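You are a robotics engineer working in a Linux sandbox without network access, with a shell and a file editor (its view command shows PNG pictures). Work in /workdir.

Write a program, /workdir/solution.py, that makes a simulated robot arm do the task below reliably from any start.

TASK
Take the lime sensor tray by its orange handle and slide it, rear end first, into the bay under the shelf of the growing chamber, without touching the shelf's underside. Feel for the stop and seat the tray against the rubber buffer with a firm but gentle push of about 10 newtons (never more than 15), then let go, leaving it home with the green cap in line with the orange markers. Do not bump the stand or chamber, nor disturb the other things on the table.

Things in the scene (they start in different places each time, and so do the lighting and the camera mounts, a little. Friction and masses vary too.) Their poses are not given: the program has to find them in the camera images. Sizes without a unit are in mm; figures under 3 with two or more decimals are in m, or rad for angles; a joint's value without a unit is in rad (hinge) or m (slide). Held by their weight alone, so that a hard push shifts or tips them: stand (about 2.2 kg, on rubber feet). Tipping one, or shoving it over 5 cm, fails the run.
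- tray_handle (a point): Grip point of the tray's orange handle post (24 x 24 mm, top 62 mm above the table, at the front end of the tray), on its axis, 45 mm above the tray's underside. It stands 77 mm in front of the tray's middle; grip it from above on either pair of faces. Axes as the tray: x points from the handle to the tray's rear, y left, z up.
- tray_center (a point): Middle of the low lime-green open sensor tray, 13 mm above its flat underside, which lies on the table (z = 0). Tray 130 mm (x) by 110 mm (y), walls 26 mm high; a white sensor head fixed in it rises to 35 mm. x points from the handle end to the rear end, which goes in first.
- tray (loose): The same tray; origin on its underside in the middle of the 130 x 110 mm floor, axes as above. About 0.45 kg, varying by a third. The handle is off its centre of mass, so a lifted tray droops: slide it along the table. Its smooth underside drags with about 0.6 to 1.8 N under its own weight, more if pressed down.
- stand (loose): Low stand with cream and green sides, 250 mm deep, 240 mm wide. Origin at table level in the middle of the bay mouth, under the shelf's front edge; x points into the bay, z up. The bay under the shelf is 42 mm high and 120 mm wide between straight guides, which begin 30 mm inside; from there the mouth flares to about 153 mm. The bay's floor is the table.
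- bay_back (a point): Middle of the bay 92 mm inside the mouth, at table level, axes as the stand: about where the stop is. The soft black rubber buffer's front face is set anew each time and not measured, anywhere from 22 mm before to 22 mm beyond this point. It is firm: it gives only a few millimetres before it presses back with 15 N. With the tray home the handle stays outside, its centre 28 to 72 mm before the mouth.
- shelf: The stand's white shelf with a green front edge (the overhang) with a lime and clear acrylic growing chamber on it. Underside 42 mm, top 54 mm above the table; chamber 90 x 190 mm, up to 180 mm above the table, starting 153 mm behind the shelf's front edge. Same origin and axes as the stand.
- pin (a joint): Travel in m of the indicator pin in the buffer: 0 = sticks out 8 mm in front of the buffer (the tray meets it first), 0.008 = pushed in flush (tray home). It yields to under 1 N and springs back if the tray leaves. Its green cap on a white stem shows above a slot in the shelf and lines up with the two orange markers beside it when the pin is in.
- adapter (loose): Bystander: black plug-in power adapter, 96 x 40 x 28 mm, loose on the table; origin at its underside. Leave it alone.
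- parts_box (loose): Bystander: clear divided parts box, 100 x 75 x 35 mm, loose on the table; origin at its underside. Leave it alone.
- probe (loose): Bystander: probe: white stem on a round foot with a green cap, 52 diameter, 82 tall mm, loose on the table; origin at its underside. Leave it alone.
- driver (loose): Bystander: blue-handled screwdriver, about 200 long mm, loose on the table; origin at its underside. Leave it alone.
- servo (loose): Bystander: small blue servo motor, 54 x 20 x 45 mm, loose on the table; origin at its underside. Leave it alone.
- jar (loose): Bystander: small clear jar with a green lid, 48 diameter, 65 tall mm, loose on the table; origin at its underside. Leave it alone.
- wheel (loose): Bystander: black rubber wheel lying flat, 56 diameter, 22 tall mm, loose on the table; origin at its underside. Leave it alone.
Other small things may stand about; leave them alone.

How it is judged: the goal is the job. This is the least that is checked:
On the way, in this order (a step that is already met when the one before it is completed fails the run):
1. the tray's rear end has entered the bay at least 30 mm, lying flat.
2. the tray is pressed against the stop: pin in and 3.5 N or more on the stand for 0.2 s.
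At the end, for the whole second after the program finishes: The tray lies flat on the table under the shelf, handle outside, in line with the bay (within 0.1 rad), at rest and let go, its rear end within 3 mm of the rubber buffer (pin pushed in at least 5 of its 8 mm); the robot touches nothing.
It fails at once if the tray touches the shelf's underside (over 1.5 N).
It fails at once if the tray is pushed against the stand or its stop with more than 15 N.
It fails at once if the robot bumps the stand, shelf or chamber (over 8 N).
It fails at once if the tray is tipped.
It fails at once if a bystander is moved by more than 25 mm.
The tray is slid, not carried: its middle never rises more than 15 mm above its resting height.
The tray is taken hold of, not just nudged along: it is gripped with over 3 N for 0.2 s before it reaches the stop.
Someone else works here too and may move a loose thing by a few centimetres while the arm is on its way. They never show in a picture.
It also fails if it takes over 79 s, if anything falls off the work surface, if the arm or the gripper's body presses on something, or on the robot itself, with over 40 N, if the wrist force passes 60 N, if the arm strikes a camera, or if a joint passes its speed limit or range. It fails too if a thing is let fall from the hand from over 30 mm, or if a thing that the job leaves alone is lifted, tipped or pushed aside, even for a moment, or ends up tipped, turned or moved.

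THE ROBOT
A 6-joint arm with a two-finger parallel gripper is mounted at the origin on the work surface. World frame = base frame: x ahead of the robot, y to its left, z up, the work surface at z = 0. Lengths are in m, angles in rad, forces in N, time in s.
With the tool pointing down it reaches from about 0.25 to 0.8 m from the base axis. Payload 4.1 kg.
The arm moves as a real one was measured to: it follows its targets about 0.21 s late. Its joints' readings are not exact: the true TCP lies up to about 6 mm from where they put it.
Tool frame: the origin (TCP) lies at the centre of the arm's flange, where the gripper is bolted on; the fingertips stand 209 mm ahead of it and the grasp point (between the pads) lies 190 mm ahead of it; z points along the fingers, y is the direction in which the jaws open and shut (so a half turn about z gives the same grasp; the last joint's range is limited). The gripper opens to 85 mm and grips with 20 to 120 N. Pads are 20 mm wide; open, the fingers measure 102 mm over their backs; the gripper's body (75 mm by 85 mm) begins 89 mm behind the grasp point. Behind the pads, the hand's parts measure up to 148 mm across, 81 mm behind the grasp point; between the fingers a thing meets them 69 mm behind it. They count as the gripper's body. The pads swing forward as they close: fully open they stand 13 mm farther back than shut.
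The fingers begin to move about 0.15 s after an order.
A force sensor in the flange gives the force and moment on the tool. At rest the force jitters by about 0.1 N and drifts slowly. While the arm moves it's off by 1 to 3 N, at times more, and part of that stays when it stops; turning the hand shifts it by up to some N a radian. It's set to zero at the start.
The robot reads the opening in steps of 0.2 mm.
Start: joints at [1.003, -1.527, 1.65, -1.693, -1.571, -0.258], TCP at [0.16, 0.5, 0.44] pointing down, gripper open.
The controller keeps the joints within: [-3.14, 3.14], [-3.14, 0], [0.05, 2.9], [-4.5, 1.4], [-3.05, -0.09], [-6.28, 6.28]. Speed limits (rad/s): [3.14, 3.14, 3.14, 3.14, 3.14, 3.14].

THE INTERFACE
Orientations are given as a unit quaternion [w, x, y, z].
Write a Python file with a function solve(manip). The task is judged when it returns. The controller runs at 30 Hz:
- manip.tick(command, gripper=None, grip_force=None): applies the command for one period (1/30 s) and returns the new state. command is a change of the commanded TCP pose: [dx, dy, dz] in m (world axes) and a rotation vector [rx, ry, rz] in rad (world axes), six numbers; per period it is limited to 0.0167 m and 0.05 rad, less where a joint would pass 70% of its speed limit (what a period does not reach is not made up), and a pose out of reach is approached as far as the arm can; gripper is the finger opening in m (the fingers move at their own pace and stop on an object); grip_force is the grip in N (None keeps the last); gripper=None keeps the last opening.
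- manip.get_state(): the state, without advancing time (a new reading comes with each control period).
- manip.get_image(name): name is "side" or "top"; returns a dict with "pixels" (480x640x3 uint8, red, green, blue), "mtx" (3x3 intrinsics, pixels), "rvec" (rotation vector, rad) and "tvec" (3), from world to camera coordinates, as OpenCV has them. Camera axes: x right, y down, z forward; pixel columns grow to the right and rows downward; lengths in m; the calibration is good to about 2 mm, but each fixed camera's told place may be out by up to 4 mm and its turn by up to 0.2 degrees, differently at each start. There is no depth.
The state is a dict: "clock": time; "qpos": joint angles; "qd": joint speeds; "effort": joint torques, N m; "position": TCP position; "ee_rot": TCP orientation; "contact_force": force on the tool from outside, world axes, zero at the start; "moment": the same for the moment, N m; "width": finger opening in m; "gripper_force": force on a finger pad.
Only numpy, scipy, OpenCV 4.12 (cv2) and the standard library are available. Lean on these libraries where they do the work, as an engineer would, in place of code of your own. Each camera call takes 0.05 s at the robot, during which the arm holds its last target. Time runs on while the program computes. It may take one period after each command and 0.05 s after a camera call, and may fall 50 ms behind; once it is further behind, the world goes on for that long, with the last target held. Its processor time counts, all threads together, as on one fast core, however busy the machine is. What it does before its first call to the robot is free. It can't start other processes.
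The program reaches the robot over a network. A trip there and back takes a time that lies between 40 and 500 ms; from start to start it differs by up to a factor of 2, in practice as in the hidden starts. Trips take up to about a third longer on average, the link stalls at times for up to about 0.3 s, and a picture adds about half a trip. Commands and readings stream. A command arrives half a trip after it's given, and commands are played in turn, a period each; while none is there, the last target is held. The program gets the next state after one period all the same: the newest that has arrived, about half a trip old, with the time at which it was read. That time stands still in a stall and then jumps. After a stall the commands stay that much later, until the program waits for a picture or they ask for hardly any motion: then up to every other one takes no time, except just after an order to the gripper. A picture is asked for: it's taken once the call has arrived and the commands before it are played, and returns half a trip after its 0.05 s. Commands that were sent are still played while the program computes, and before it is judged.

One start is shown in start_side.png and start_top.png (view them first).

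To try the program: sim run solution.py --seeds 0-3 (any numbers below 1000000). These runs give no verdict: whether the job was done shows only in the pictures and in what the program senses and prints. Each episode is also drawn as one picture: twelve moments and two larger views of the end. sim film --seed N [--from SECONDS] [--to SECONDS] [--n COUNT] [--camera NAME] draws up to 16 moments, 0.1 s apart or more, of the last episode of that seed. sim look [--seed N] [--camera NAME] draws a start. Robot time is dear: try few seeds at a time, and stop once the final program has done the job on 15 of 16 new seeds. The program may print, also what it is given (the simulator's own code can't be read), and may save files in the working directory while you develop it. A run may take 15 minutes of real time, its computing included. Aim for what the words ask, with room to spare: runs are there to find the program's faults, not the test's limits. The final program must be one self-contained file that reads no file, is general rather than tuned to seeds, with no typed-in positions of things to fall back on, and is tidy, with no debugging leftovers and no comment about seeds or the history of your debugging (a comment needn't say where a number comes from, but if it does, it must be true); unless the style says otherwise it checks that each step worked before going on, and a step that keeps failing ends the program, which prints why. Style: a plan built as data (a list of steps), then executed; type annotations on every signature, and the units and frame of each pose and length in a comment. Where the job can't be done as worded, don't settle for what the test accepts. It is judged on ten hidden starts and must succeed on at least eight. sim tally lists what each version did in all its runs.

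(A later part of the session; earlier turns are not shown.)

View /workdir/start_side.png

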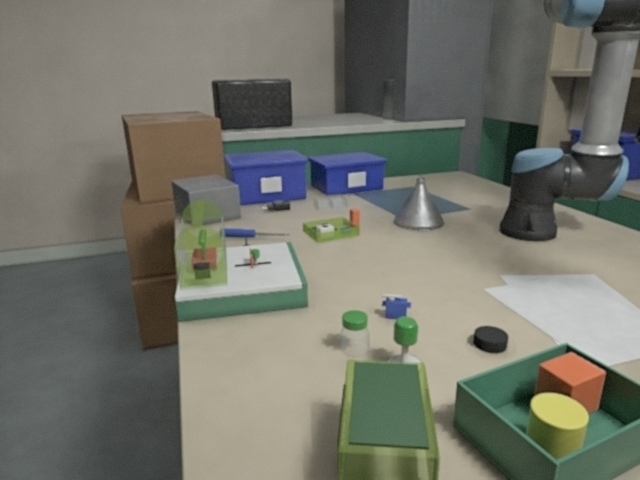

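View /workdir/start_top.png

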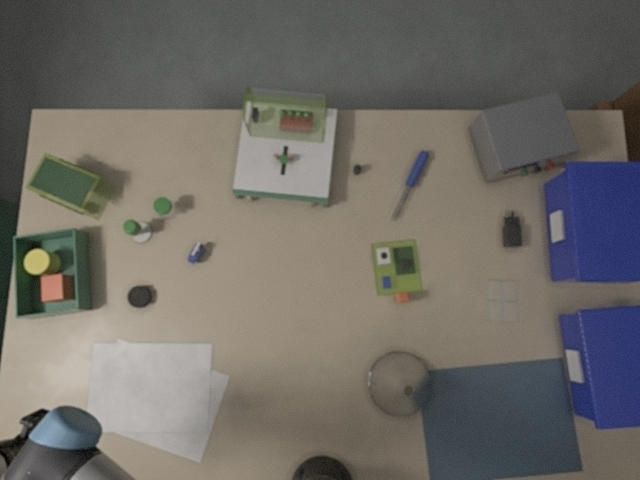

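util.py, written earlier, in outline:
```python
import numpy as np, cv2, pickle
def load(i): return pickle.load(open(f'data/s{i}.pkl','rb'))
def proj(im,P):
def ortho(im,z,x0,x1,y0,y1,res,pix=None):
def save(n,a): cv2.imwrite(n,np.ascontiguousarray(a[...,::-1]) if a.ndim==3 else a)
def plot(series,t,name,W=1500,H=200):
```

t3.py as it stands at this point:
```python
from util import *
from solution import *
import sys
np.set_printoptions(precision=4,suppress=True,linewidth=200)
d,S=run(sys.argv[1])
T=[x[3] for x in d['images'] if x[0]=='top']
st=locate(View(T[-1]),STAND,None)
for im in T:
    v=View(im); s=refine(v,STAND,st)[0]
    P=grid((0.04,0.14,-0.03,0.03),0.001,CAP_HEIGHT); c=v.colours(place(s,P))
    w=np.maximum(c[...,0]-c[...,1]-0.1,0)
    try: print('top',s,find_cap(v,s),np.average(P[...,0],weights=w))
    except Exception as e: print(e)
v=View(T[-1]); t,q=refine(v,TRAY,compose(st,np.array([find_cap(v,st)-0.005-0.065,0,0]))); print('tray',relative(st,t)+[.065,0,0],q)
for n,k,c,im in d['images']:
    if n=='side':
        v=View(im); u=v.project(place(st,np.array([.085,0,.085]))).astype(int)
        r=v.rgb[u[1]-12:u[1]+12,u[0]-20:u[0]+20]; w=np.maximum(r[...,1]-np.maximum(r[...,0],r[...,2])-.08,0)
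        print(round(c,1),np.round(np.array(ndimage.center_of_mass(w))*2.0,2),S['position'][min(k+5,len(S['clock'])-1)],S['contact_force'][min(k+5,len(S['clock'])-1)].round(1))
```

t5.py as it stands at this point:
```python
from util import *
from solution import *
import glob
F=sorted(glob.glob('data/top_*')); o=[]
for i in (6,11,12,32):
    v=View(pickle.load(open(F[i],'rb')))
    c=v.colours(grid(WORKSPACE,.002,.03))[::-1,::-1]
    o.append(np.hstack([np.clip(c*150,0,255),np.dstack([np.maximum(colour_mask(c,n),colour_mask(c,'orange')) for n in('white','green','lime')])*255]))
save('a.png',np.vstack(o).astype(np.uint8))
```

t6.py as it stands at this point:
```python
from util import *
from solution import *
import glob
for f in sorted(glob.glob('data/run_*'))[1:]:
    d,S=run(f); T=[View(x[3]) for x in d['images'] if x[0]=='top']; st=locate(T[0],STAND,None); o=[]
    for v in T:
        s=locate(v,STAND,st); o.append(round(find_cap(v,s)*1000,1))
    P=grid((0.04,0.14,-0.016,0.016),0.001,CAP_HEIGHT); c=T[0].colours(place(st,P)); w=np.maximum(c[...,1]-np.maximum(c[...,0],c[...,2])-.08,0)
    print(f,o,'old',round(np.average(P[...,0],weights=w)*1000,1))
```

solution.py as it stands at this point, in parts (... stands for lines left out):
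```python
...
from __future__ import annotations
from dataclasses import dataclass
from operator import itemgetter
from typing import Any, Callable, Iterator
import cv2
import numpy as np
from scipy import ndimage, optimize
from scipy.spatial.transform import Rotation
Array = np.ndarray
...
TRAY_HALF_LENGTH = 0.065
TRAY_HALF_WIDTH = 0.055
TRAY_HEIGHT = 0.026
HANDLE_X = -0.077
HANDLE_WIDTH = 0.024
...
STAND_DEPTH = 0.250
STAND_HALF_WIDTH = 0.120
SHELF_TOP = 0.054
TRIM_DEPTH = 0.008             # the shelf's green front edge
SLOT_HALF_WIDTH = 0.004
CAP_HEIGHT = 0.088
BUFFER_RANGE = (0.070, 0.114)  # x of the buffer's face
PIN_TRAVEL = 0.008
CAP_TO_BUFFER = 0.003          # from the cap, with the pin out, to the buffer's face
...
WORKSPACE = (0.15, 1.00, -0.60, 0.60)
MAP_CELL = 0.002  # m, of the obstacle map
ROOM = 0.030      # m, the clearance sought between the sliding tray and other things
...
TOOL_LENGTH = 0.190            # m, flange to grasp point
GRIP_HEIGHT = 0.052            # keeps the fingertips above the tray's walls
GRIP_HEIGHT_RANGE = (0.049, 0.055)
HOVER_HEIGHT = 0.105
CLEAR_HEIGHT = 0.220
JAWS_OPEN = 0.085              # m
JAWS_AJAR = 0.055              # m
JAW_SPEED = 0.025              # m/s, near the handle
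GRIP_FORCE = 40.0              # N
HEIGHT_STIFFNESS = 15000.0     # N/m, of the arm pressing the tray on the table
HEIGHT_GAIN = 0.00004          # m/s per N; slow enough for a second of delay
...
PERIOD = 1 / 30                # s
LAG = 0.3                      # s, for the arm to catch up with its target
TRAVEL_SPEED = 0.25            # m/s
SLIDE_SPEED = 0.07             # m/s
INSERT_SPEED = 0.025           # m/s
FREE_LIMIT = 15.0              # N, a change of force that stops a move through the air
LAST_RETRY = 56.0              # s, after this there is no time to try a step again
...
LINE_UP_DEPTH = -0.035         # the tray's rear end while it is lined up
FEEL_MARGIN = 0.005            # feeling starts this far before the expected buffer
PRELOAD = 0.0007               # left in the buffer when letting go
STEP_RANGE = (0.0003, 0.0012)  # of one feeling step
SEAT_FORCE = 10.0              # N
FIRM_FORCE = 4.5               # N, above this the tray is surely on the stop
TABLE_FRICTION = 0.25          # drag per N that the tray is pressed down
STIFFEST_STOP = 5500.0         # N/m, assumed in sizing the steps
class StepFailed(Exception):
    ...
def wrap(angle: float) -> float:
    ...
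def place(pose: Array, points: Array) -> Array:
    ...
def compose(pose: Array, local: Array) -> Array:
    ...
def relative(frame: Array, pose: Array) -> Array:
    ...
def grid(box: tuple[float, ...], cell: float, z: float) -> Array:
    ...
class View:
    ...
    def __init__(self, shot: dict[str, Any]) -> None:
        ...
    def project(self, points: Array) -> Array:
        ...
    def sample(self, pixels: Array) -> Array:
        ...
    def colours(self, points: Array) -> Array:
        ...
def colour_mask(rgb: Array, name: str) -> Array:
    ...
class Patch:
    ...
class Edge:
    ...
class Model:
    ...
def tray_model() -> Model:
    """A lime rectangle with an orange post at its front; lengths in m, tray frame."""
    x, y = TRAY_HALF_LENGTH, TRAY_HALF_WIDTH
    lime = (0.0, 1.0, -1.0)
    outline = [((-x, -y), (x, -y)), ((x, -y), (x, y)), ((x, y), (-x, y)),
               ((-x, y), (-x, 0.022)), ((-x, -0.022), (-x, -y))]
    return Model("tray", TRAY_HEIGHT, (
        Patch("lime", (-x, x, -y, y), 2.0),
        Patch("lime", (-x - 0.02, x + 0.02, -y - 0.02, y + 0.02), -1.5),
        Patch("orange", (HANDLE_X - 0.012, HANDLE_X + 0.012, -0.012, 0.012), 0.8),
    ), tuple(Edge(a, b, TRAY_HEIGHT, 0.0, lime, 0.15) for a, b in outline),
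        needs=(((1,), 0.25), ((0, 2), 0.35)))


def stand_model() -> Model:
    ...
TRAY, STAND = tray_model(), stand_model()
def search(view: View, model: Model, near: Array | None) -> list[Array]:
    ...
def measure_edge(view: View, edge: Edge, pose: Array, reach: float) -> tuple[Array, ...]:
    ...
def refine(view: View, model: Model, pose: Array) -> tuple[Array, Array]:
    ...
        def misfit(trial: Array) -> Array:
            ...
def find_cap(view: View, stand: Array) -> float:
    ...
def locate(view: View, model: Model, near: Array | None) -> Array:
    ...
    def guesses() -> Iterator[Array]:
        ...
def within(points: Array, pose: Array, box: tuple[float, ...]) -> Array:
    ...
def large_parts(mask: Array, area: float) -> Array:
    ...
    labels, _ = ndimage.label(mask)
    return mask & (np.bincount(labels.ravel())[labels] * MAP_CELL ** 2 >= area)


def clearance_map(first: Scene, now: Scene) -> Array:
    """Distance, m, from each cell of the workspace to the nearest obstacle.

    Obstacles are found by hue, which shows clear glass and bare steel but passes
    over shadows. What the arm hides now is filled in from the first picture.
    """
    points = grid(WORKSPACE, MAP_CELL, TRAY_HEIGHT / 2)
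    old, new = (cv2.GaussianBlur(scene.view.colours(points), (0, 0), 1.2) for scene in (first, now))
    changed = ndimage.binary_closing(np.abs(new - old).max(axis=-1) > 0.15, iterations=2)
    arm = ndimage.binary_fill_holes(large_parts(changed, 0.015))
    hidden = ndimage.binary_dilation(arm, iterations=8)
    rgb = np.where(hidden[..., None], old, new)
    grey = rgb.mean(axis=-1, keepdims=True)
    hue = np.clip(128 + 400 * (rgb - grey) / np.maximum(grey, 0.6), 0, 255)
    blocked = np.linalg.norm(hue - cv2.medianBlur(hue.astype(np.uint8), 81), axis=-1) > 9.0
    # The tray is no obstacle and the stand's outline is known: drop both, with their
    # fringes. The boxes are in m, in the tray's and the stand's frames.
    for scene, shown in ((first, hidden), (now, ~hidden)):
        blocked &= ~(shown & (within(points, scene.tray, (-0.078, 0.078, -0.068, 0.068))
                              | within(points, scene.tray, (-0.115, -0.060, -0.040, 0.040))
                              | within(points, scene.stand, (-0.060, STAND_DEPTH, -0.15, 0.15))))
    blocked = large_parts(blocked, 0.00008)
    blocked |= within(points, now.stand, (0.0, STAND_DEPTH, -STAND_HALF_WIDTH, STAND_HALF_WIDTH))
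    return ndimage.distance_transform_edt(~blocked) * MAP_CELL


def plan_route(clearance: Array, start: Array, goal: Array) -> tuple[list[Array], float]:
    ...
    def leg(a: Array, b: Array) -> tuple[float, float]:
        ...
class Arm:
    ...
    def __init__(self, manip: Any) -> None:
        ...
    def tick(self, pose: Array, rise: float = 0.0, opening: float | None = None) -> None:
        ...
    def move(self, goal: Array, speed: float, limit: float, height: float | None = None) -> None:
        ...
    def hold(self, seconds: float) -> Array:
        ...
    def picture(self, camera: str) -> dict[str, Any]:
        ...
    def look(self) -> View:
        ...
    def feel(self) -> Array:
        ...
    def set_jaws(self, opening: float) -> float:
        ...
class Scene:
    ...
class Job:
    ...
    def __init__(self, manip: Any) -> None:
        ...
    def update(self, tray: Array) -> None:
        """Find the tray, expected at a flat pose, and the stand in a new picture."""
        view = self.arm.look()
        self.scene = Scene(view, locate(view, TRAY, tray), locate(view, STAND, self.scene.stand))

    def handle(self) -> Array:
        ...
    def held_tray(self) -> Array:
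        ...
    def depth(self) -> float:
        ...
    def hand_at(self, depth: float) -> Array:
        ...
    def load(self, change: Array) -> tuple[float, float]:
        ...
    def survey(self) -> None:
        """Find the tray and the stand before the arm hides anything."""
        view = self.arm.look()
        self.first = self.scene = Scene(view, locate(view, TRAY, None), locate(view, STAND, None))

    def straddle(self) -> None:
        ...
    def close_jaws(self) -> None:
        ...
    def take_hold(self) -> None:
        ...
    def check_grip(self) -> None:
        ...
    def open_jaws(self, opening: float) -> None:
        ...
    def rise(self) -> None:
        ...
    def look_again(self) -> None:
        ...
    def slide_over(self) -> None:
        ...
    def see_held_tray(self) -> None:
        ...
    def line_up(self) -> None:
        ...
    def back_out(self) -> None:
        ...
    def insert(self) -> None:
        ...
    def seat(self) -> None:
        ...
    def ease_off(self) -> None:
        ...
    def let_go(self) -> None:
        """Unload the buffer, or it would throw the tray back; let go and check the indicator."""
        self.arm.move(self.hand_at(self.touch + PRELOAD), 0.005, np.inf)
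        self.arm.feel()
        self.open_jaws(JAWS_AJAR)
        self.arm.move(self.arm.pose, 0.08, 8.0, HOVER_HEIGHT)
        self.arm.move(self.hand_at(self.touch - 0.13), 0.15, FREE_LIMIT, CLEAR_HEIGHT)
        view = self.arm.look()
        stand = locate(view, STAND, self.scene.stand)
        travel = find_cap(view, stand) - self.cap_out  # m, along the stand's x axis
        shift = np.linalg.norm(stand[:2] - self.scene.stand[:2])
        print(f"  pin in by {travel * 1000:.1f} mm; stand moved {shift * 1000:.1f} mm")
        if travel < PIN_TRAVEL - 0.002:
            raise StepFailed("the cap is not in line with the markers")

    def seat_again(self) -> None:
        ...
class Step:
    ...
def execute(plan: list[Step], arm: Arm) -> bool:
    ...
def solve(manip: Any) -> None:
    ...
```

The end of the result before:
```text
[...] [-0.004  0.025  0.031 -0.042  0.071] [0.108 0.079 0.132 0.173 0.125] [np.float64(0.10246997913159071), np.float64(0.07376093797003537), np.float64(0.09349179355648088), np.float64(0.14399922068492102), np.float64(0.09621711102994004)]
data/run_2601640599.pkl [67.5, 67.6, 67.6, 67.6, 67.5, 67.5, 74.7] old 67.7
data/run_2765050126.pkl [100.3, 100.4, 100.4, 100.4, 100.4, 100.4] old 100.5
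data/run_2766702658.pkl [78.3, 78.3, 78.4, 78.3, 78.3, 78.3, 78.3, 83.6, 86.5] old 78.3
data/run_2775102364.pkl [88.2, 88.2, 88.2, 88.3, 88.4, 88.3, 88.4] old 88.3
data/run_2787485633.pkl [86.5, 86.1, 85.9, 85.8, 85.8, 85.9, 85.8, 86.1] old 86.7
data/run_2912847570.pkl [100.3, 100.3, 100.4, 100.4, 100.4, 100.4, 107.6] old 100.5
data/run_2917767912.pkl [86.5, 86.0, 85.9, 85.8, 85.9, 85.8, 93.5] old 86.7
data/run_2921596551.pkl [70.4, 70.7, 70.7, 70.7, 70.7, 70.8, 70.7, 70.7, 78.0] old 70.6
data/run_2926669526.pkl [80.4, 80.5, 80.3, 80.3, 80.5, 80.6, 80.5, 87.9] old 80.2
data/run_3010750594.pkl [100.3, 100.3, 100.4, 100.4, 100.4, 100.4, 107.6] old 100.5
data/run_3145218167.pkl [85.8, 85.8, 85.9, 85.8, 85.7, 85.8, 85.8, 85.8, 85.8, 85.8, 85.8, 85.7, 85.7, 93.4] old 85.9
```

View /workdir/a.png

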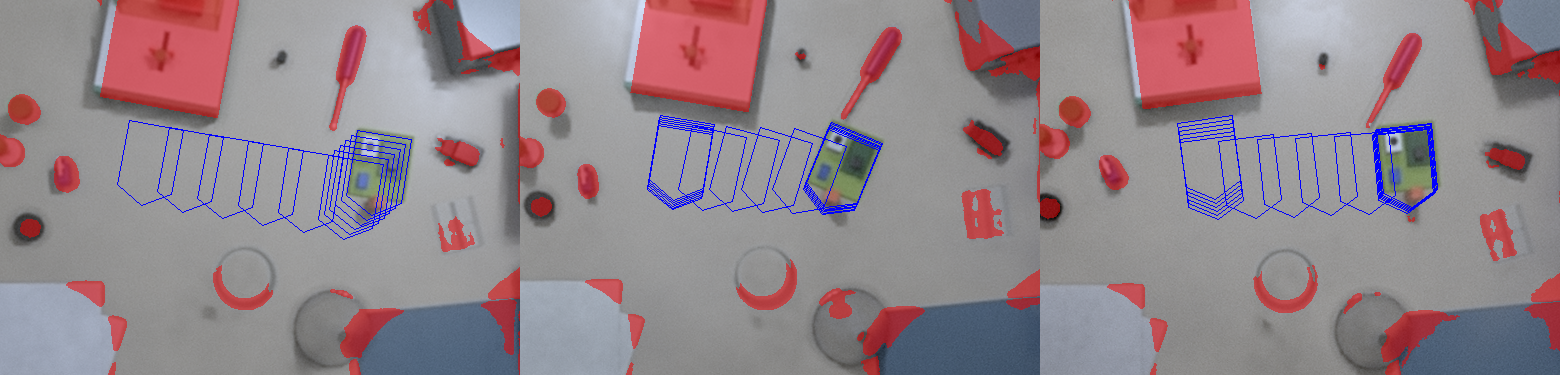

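```bash
cd /workdir; python3 - <<'E'
s=open('solution.py').read()
def r(a,b):
    global s
    assert a in s,a
    s=s.replace(a,b)
r("axis=-1) > 9.0\n","axis=-1) > 9.0\n    blocked |= ndimage.black_tophat(grey[..., 0], size=7) > 0.04\n")
r('''    Obstacles are found by hue, which shows clear glass and bare steel but passes
    over shadows. What the arm hides now is filled in from the first picture.''','''    Obstacles are found by hue and as thin dark lines, which shows clear glass and bare steel
    but passes over most shadows. What the arm hides now is filled in from the first picture.''')
r("(-0.115, -0.060, -0.040, 0.040)","(-0.135, -0.060, -0.060, 0.060)")
r("lime, 0.15)","lime, 0.10)")
r("with their\n    # fringes. The boxes","with their\n    # fringes and shadows. The boxes")
open('solution.py','w').write(s)
E
cat > t7.py <<'E'
from util import *
from solution import *
import glob,t2,io,contextlib
O=[];rooms=[]
def sh(a,b):
    f=io.StringIO()
    with contextlib.redirect_stdout(f): im=t2.show(a,b)
    rooms.append(round(float(f.getvalue().split()[0])*1000)); return cv2.resize(im[40:340,60:480],None,fx=.7,fy=.7,interpolation=cv2.INTER_AREA)
for f in sorted(glob.glob('data/top_*')):
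    a=t2.sc(pickle.load(open(f,'rb'))); O.append(sh(a,a))
for f in sorted(glob.glob('data/run_*'))[1:10]:
    d,S=run(f); T=[x[3] for x in d['images'] if x[0]=='top']; a=t2.sc(T[0]); O.append(sh(a,t2.sc(T[3],a)))
print(rooms); save('a.png',np.vstack([np.hstack(O[i:i+6]) for i in range(0,42,6)]))
E
python3 t7.py
```

View /workdir/a.png

```text
[32, 28, 34, 34, 34, 28, 34, 26, 30, 34, 28, 26, 28, 26, 35, 32, 34, 28, 31, 34, 30, 28, 30, 28, 32, 28, 34, 34, 27, 25, 28, 28, 26, 34, 35, 34, 32, 30, 34, 30, 32, 32]
```

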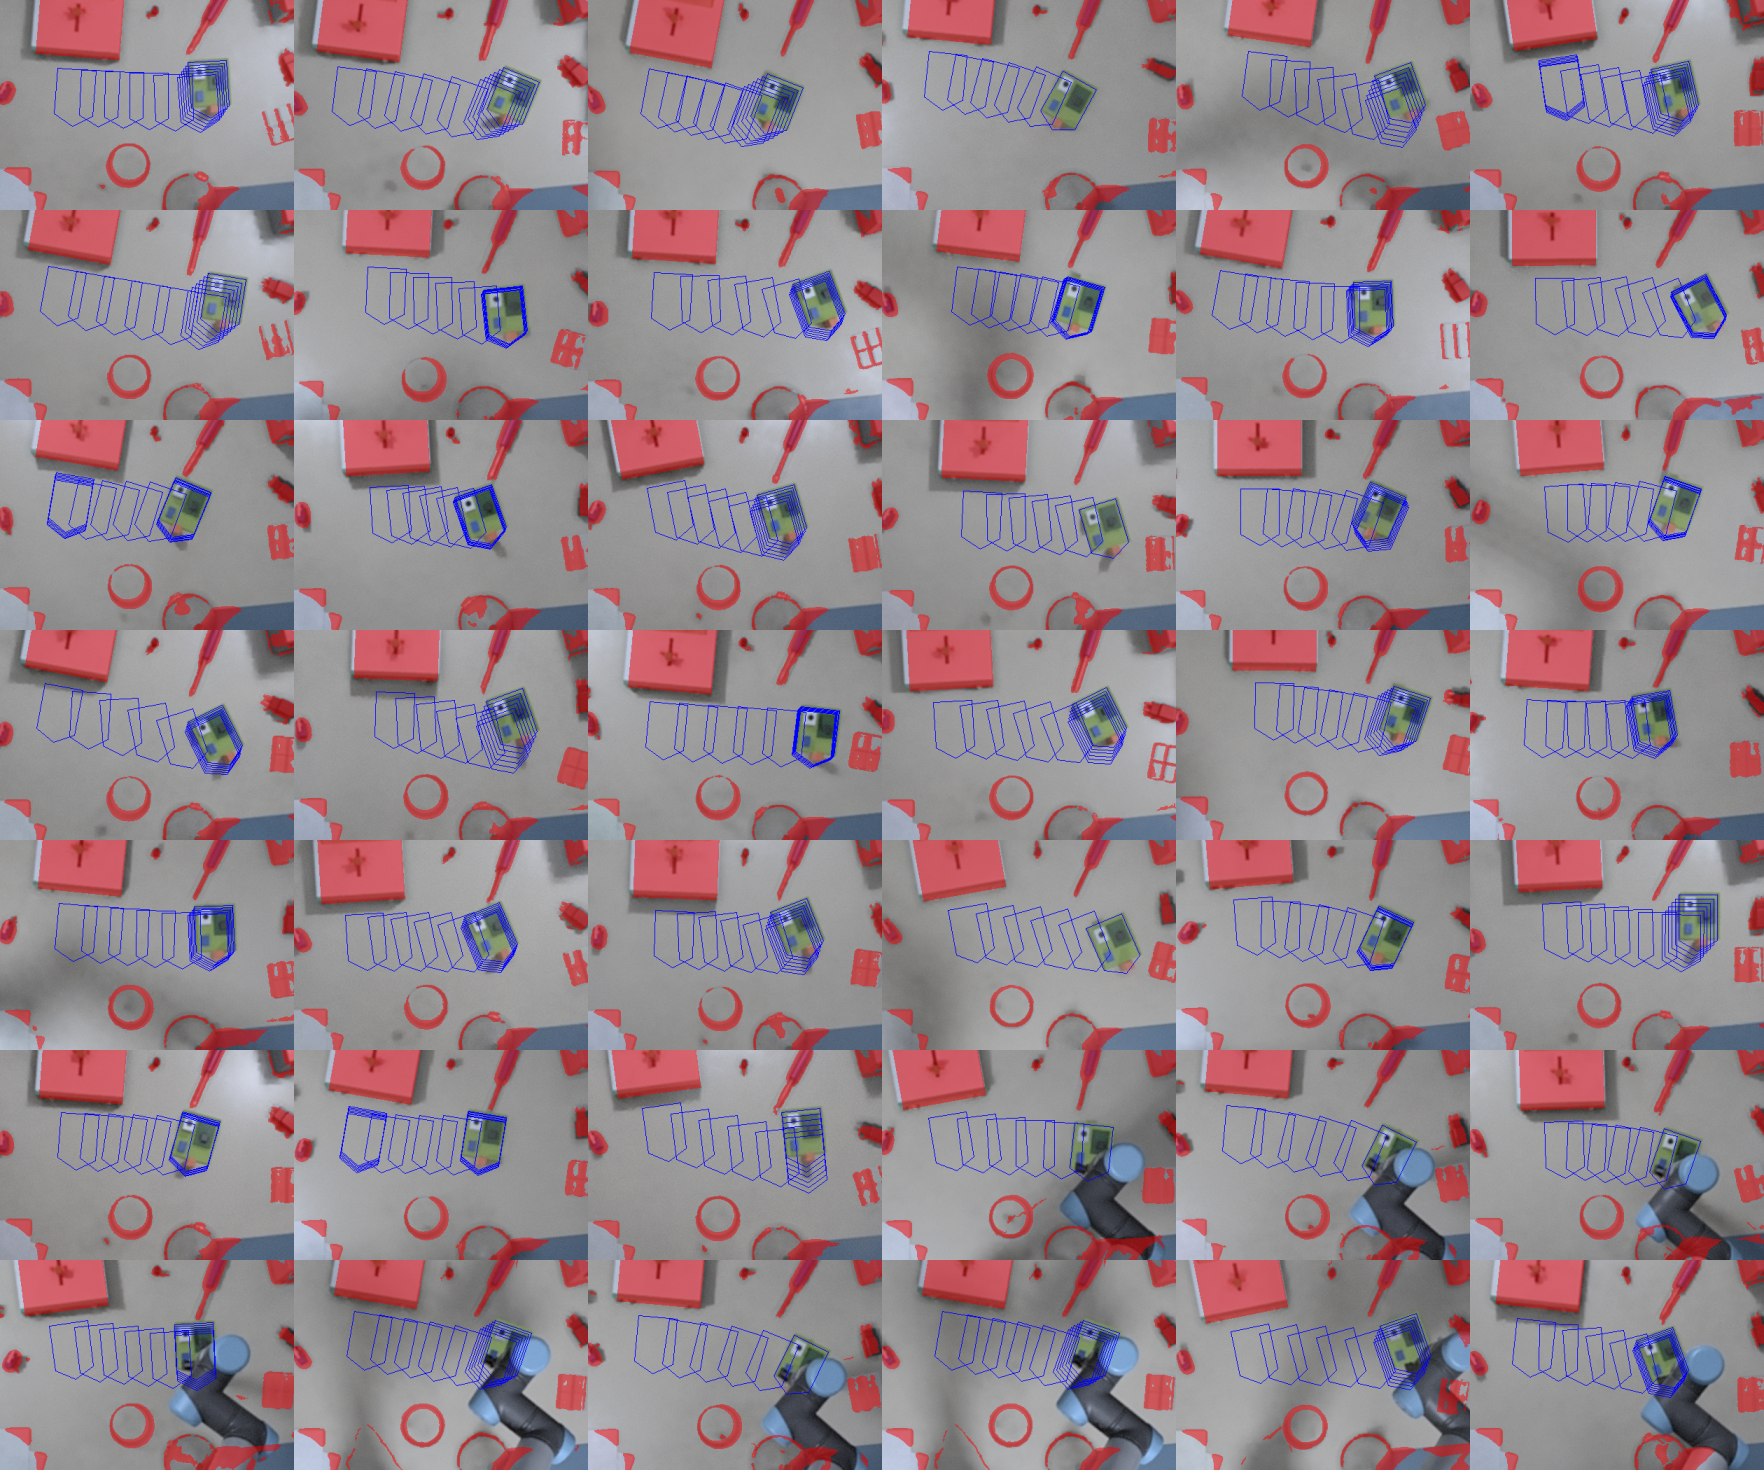

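```bash
cd /workdir; python3 - <<'E'
s=open('solution.py').read()
def r(a,b):
    global s
    assert a in s,a
    s=s.replace(a,b)
r("    blocked |= ndimage.black_tophat(grey[..., 0], size=7) > 0.04\n","    lines = (ndimage.black_tophat(picture.mean(axis=-1), size=7) > 0.04 for picture in (old, new))\n    blocked |= np.where(hidden, *lines)\n")
r("large_parts(blocked, 0.00008)","large_parts(blocked, 0.0002)")
open('solution.py','w').write(s)
E
awk 'length>100' solution.py; python3 t7.py; python3 -c "
import cv2; cv2.imwrite('a.png',cv2.imread('a.png')[1050:])"; sim run solution.py --seeds 200-203
```

View /workdir/a.png

```text
[32, 28, 34, 34, 34, 28, 34, 26, 30, 34, 28, 26, 28, 26, 35, 32, 34, 28, 31, 34, 30, 28, 30, 28, 32, 28, 34, 34, 27, 25, 28, 28, 26, 34, 35, 34, 32, 30, 34, 30, 32, 32]
seed 200: ran (40.17 s, 0.57 s of it while the program computed)
  peaks (forces smoothed over 0.04 s; joint_speed as a share of its limit): {'wrist_N': 15.59, 'joint_speed': 0.34}
  printed:
      0.0 s  find the tray and the stand
      0.3 s  take hold of the handle
     11.4 s  slide the tray to the bay
      least clearance on the route 28 mm
     17.6 s  slide the tray in
      tray +1.8 mm and -0.021 rad from the bay's axis
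      tray +0.5 mm and +0.003 rad from the bay's axis
     24.6 s  seat the tray
      held 10.1 N; buffer -1.0 mm from expected
     33.5 s  let go with the tray home
      pin in by 6.8 mm; stand moved 0.0 mm
    Done: the tray is home.
seed 201: ran (39.28 s, 0.54 s of it while the program computed)
  peaks (forces smoothed over 0.04 s; joint_speed as a share of its limit): {'wrist_N': 13.74, 'joint_speed': 0.34}
  printed:
      0.0 s  find the tray and the stand
      0.3 s  take hold of the handle
     11.4 s  slide the tray to the bay
      least clearance on the route 26 mm
     17.4 s  slide the tray in
      tray +1.1 mm and -0.010 rad from the bay's axis
     24.3 s  seat the tray
      held 7.5 N; buffer +0.3 mm from expected
      the stand began to slide, so the push was not raised to 10 N
     32.6 s  let go with the tray home
      pin in by 7.3 mm; stand moved 0.5 mm
    Done: the tray is home.
seed 202: ran (38.59 s, 0.58 s of it while the program computed)
  peaks (forces smoothed over 0.04 s; joint_speed as a share of its limit): {'wrist_N': 12.25, 'joint_speed': 0.36}
  printed:
      0.0 s  find the tray and the stand
      0.3 s  take hold of the handle
     11.5 s  slide the tray to the bay
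      least clearance on the route 33 mm
     18.0 s  slide the tray in
      tray +3.5 mm and -0.017 rad from the bay's axis
      tray +0.8 mm and +0.004 rad from the bay's axis
     25.6 s  seat the tray
      held 6.4 N; buffer -1.1 mm from expected
      the stand began to slide, so the push was not raised to 10 N
     32.1 s  let go with the tray home
      pin in by 7.1 mm; stand moved 0.5 mm
    Done: the tray is home.
seed 203: ran (37.15 s, 0.61 s of it while the program computed)
  peaks (forces smoothed over 0.04 s; joint_speed as a share of its limit): {'wrist_N': 12.93, 'joint_speed': 0.34}; upsets: ['tray was moved 23 mm at 4.8 s']
  printed:
      0.0 s  find the tray and the stand
      0.3 s  take hold of the handle
     11.6 s  slide the tray to the bay
      least clearance on the route 34 mm
     16.3 s  slide the tray in
      tray +2.6 mm and +0.003 rad from the bay's axis
      tray +1.0 mm and +0.002 rad from the bay's axis
     23.0 s  seat the tray
      held 6.5 N; buffer -0.4 mm from expected
      the stand began to slide, so the push was not raised to 10 N
     30.5 s  let go with the tray home
      pin in by 8.3 mm; stand moved 0.5 mm
    Done: the tray is home.
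seed 200 drawn, picture: /workdir/pics/film_61_200.png
seed 201 drawn, picture: /workdir/pics/film_61_201.png
seed 202 drawn, picture: /workdir/pics/film_61_202.png
seed 203 drawn, picture: /workdir/pics/film_61_203.png
4 run
```

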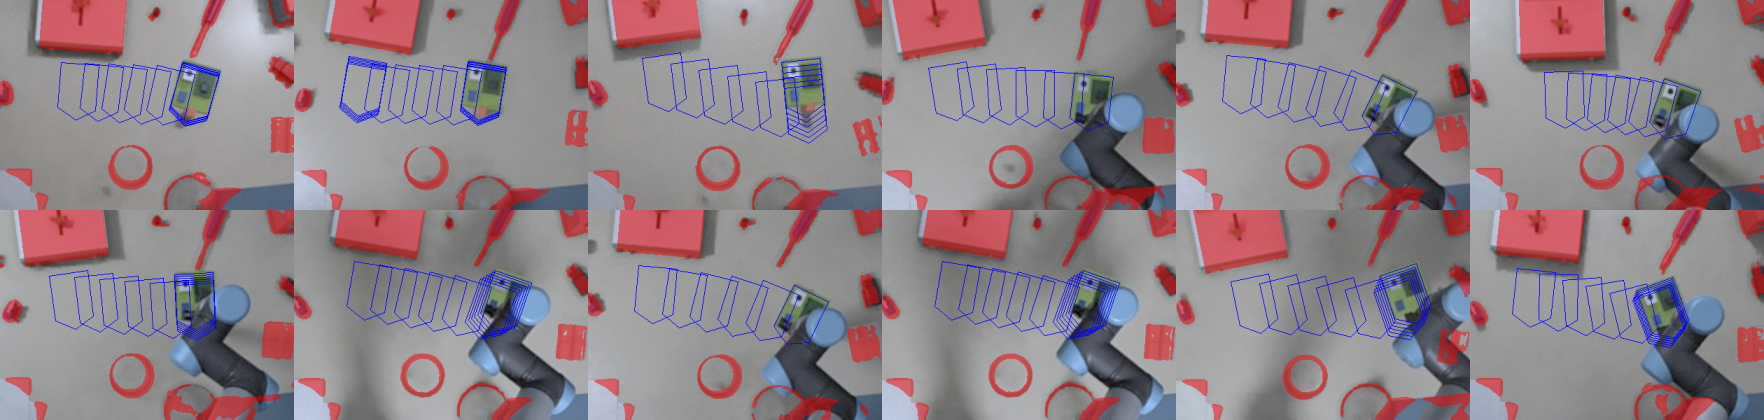

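```bash
cd /workdir; sim run solution.py --seeds 204-209 | grep -v -e ' s  ' -e drawn -e printed
```

```text
seed 204: ran (43.11 s, 0.41 s of it while the program computed)
  peaks (forces smoothed over 0.04 s; joint_speed as a share of its limit): {'wrist_N': 17.15, 'joint_speed': 0.37}
      least clearance on the route 34 mm
      tray +2.5 mm and -0.009 rad from the bay's axis
      tray +0.9 mm and +0.006 rad from the bay's axis
      held 10.4 N; buffer +1.3 mm from expected
      pin in by 6.8 mm; stand moved 0.1 mm
    Done: the tray is home.
seed 205: ran (38.33 s, 0.51 s of it while the program computed)
  peaks (forces smoothed over 0.04 s; joint_speed as a share of its limit): {'wrist_N': 11.77, 'joint_speed': 0.35}; upsets: ['tray was moved 21 mm at 4.7 s']
      least clearance on the route 25 mm
      tray +2.0 mm and -0.026 rad from the bay's axis
      tray +0.2 mm and -0.007 rad from the bay's axis
      held 6.1 N; buffer -1.2 mm from expected
      the stand began to slide, so the push was not raised to 10 N
      pin in by 6.6 mm; stand moved 0.5 mm
    Done: the tray is home.
seed 206: ran (41.98 s, 0.57 s of it while the program computed)
  peaks (forces smoothed over 0.04 s; joint_speed as a share of its limit): {'wrist_N': 15.81, 'joint_speed': 0.34}; upsets: ['tray was moved 22 mm at 5.3 s']
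      least clearance on the route 34 mm
      tray +1.7 mm and -0.014 rad from the bay's axis
      tray +1.2 mm and -0.016 rad from the bay's axis
      tray -0.1 mm and -0.009 rad from the bay's axis
      held 8.1 N; buffer -1.0 mm from expected
      the stand began to slide, so the push was not raised to 10 N
      pin in by 6.0 mm; stand moved 0.5 mm
    Done: the tray is home.
seed 207: ran (35.63 s, 0.46 s of it while the program computed)
  peaks (forces smoothed over 0.04 s; joint_speed as a share of its limit): {'wrist_N': 12.61, 'joint_speed': 0.32}; upsets: ['tray was moved 16 mm at 3.3 s']
      least clearance on the route 28 mm
      tray +0.7 mm and -0.010 rad from the bay's axis
      held 6.8 N; buffer -0.3 mm from expected
      the stand began to slide, so the push was not raised to 10 N
      pin in by 7.9 mm; stand moved 0.5 mm
    Done: the tray is home.
seed 208: ran (39.32 s, 0.46 s of it while the program computed)
  peaks (forces smoothed over 0.04 s; joint_speed as a share of its limit): {'wrist_N': 13.41, 'joint_speed': 0.34}
      least clearance on the route 30 mm
      tray +1.4 mm and -0.020 rad from the bay's axis
      tray +0.7 mm and +0.006 rad from the bay's axis
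      held 6.8 N; buffer +0.7 mm from expected
      the stand began to slide, so the push was not raised to 10 N
      pin in by 7.7 mm; stand moved 0.8 mm
    Done: the tray is home.
seed 209: ran (43.03 s, 0.59 s of it while the program computed)
  peaks (forces smoothed over 0.04 s; joint_speed as a share of its limit): {'wrist_N': 15.08, 'joint_speed': 0.36}
      least clearance on the route 26 mm
      tray +4.5 mm and -0.010 rad from the bay's axis
      tray +0.7 mm and +0.000 rad from the bay's axis
      held 9.6 N; buffer +2.0 mm from expected
      pin in by 7.8 mm; stand moved 0.1 mm
    Done: the tray is home.
6 run
```

```bash
cd /workdir; python3 - <<'E'
s=open('solution.py').read()
s=s.replace('''        self.open_jaws(JAWS_AJAR)
''','''        self.open_jaws(JAWS_AJAR); self.arm.feel(); self.arm.feel()
''').replace('''        view = self.arm.look()
        stand = locate(view, STAND, self.scene.stand)
''','''        self.arm.look(); self.arm.feel(); self.arm.hold(2); self.arm.feel(); view = self.arm.look()
        stand = locate(view, STAND, self.scene.stand)
''')
open('dev.py','w').write(s+open('logger.py').read())
E
sim run dev.py --seeds 206 | tee o.txt | tail -8; f=$(grep -o 'data/run.*pkl' o.txt); python3 t3.py $f; python3 -c "
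from util import *
d,S=run('$f'); m=(S['clock']>26)
plot([('F',S['contact_force'][m]),('M',S['moment'][m]),('w',S['width'][m])],S['clock'][m],'a.png',H=250)"
```

View /workdir/a.png

```text
      held 8.1 N; buffer -0.6 mm from expected
      the stand began to slide, so the push was not raised to 10 N
     34.7 s  let go with the tray home
      pin in by 6.7 mm; stand moved 0.5 mm
    Done: the tray is home.
    data/run_3906639085.pkl
seed 206 drawn, picture: /workdir/pics/film_68_206.png
1 run
top [ 0.6936  0.1134 -0.0696] 0.07756860995756715 0.08387848853349596
top [ 0.6936  0.1133 -0.0691] 0.07748540953511494 0.08329048184059452
top [ 0.6935  0.1134 -0.0693] 0.07755041414450076 0.08290275325995117
top [ 0.6936  0.1134 -0.0693] 0.07758287154546549 0.08304586703202382
top [ 0.6937  0.1136 -0.0704] 0.07739317668349173 0.08288386542402015
top [ 0.6936  0.1134 -0.0696] 0.07745649422311875 0.08293134113640858
top [ 0.6937  0.1133 -0.0685] 0.07731037085335116 0.08282464051644367
Weights sum to zero, can't be normalized
Weights sum to zero, can't be normalized
tray [0.0794 0.0013 0.0232] [0.35 0.   0.4  1.   1.  ]
10.3 [26.69 48.47] [ 0.5111 -0.2904  0.2423] [-0.6  1.6  5.1]
11.2 [26.66 48.29] [ 0.5111 -0.2904  0.2424] [0.9 0.8 0.6]
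25.7 [25.81 44.34] [0.6252 0.1165 0.2425] [-1.8  1.   1.8]
26.9 [25.  42.4] [0.6264 0.1164 0.2425] [-1.6  1.1  2.1]
27.8 [25.49 42.72] [0.6276 0.1163 0.2425] [-1.2  1.1  2. ]
28.8 [25.21 40.58] [0.6288 0.1162 0.2425] [-1.3  0.7  2. ]
29.7 [25.62 38.88] [0.6299 0.1162 0.2425] [-3.8  1.1  4.4]
30.6 [25.78 38.21] [0.631  0.1162 0.2425] [-7.7  1.8  6.2]
31.5 [25.95 36.69] [0.6318 0.1162 0.2425] [-10.5   2.2   7.6]
32.3 [26.07 36.97] [0.6322 0.1162 0.2425] [-11.6   2.1   8.4]
33.1 [25.95 37.24] [0.6325 0.1162 0.2425] [-12.3   2.4   8.8]
34.0 [25.78 36.73] [0.6328 0.1162 0.2425] [-11.1   2.6   8.3]
35.9 [26.05 38.39] [0.6303 0.1161 0.2425] [-0.9  0.8  1.7]
37.1 [25.43 39.06] [0.6303 0.1161 0.2425] [1.1 0.7 0.3]
38.0 [25.86 38.54] [0.6303 0.1161 0.2425] [0.9 0.6 0.2]
38.6 [25.67 38.95] [0.6303 0.1161 0.2425] [1.  0.9 0.3]
41.8 [25.75 38.8 ] [0.4999 0.1252 0.41  ] [ 1.   0.3 -0.1]
44.5 [25.61 38.62] [0.4999 0.1252 0.41  ] [1.  0.3 0.1]
```

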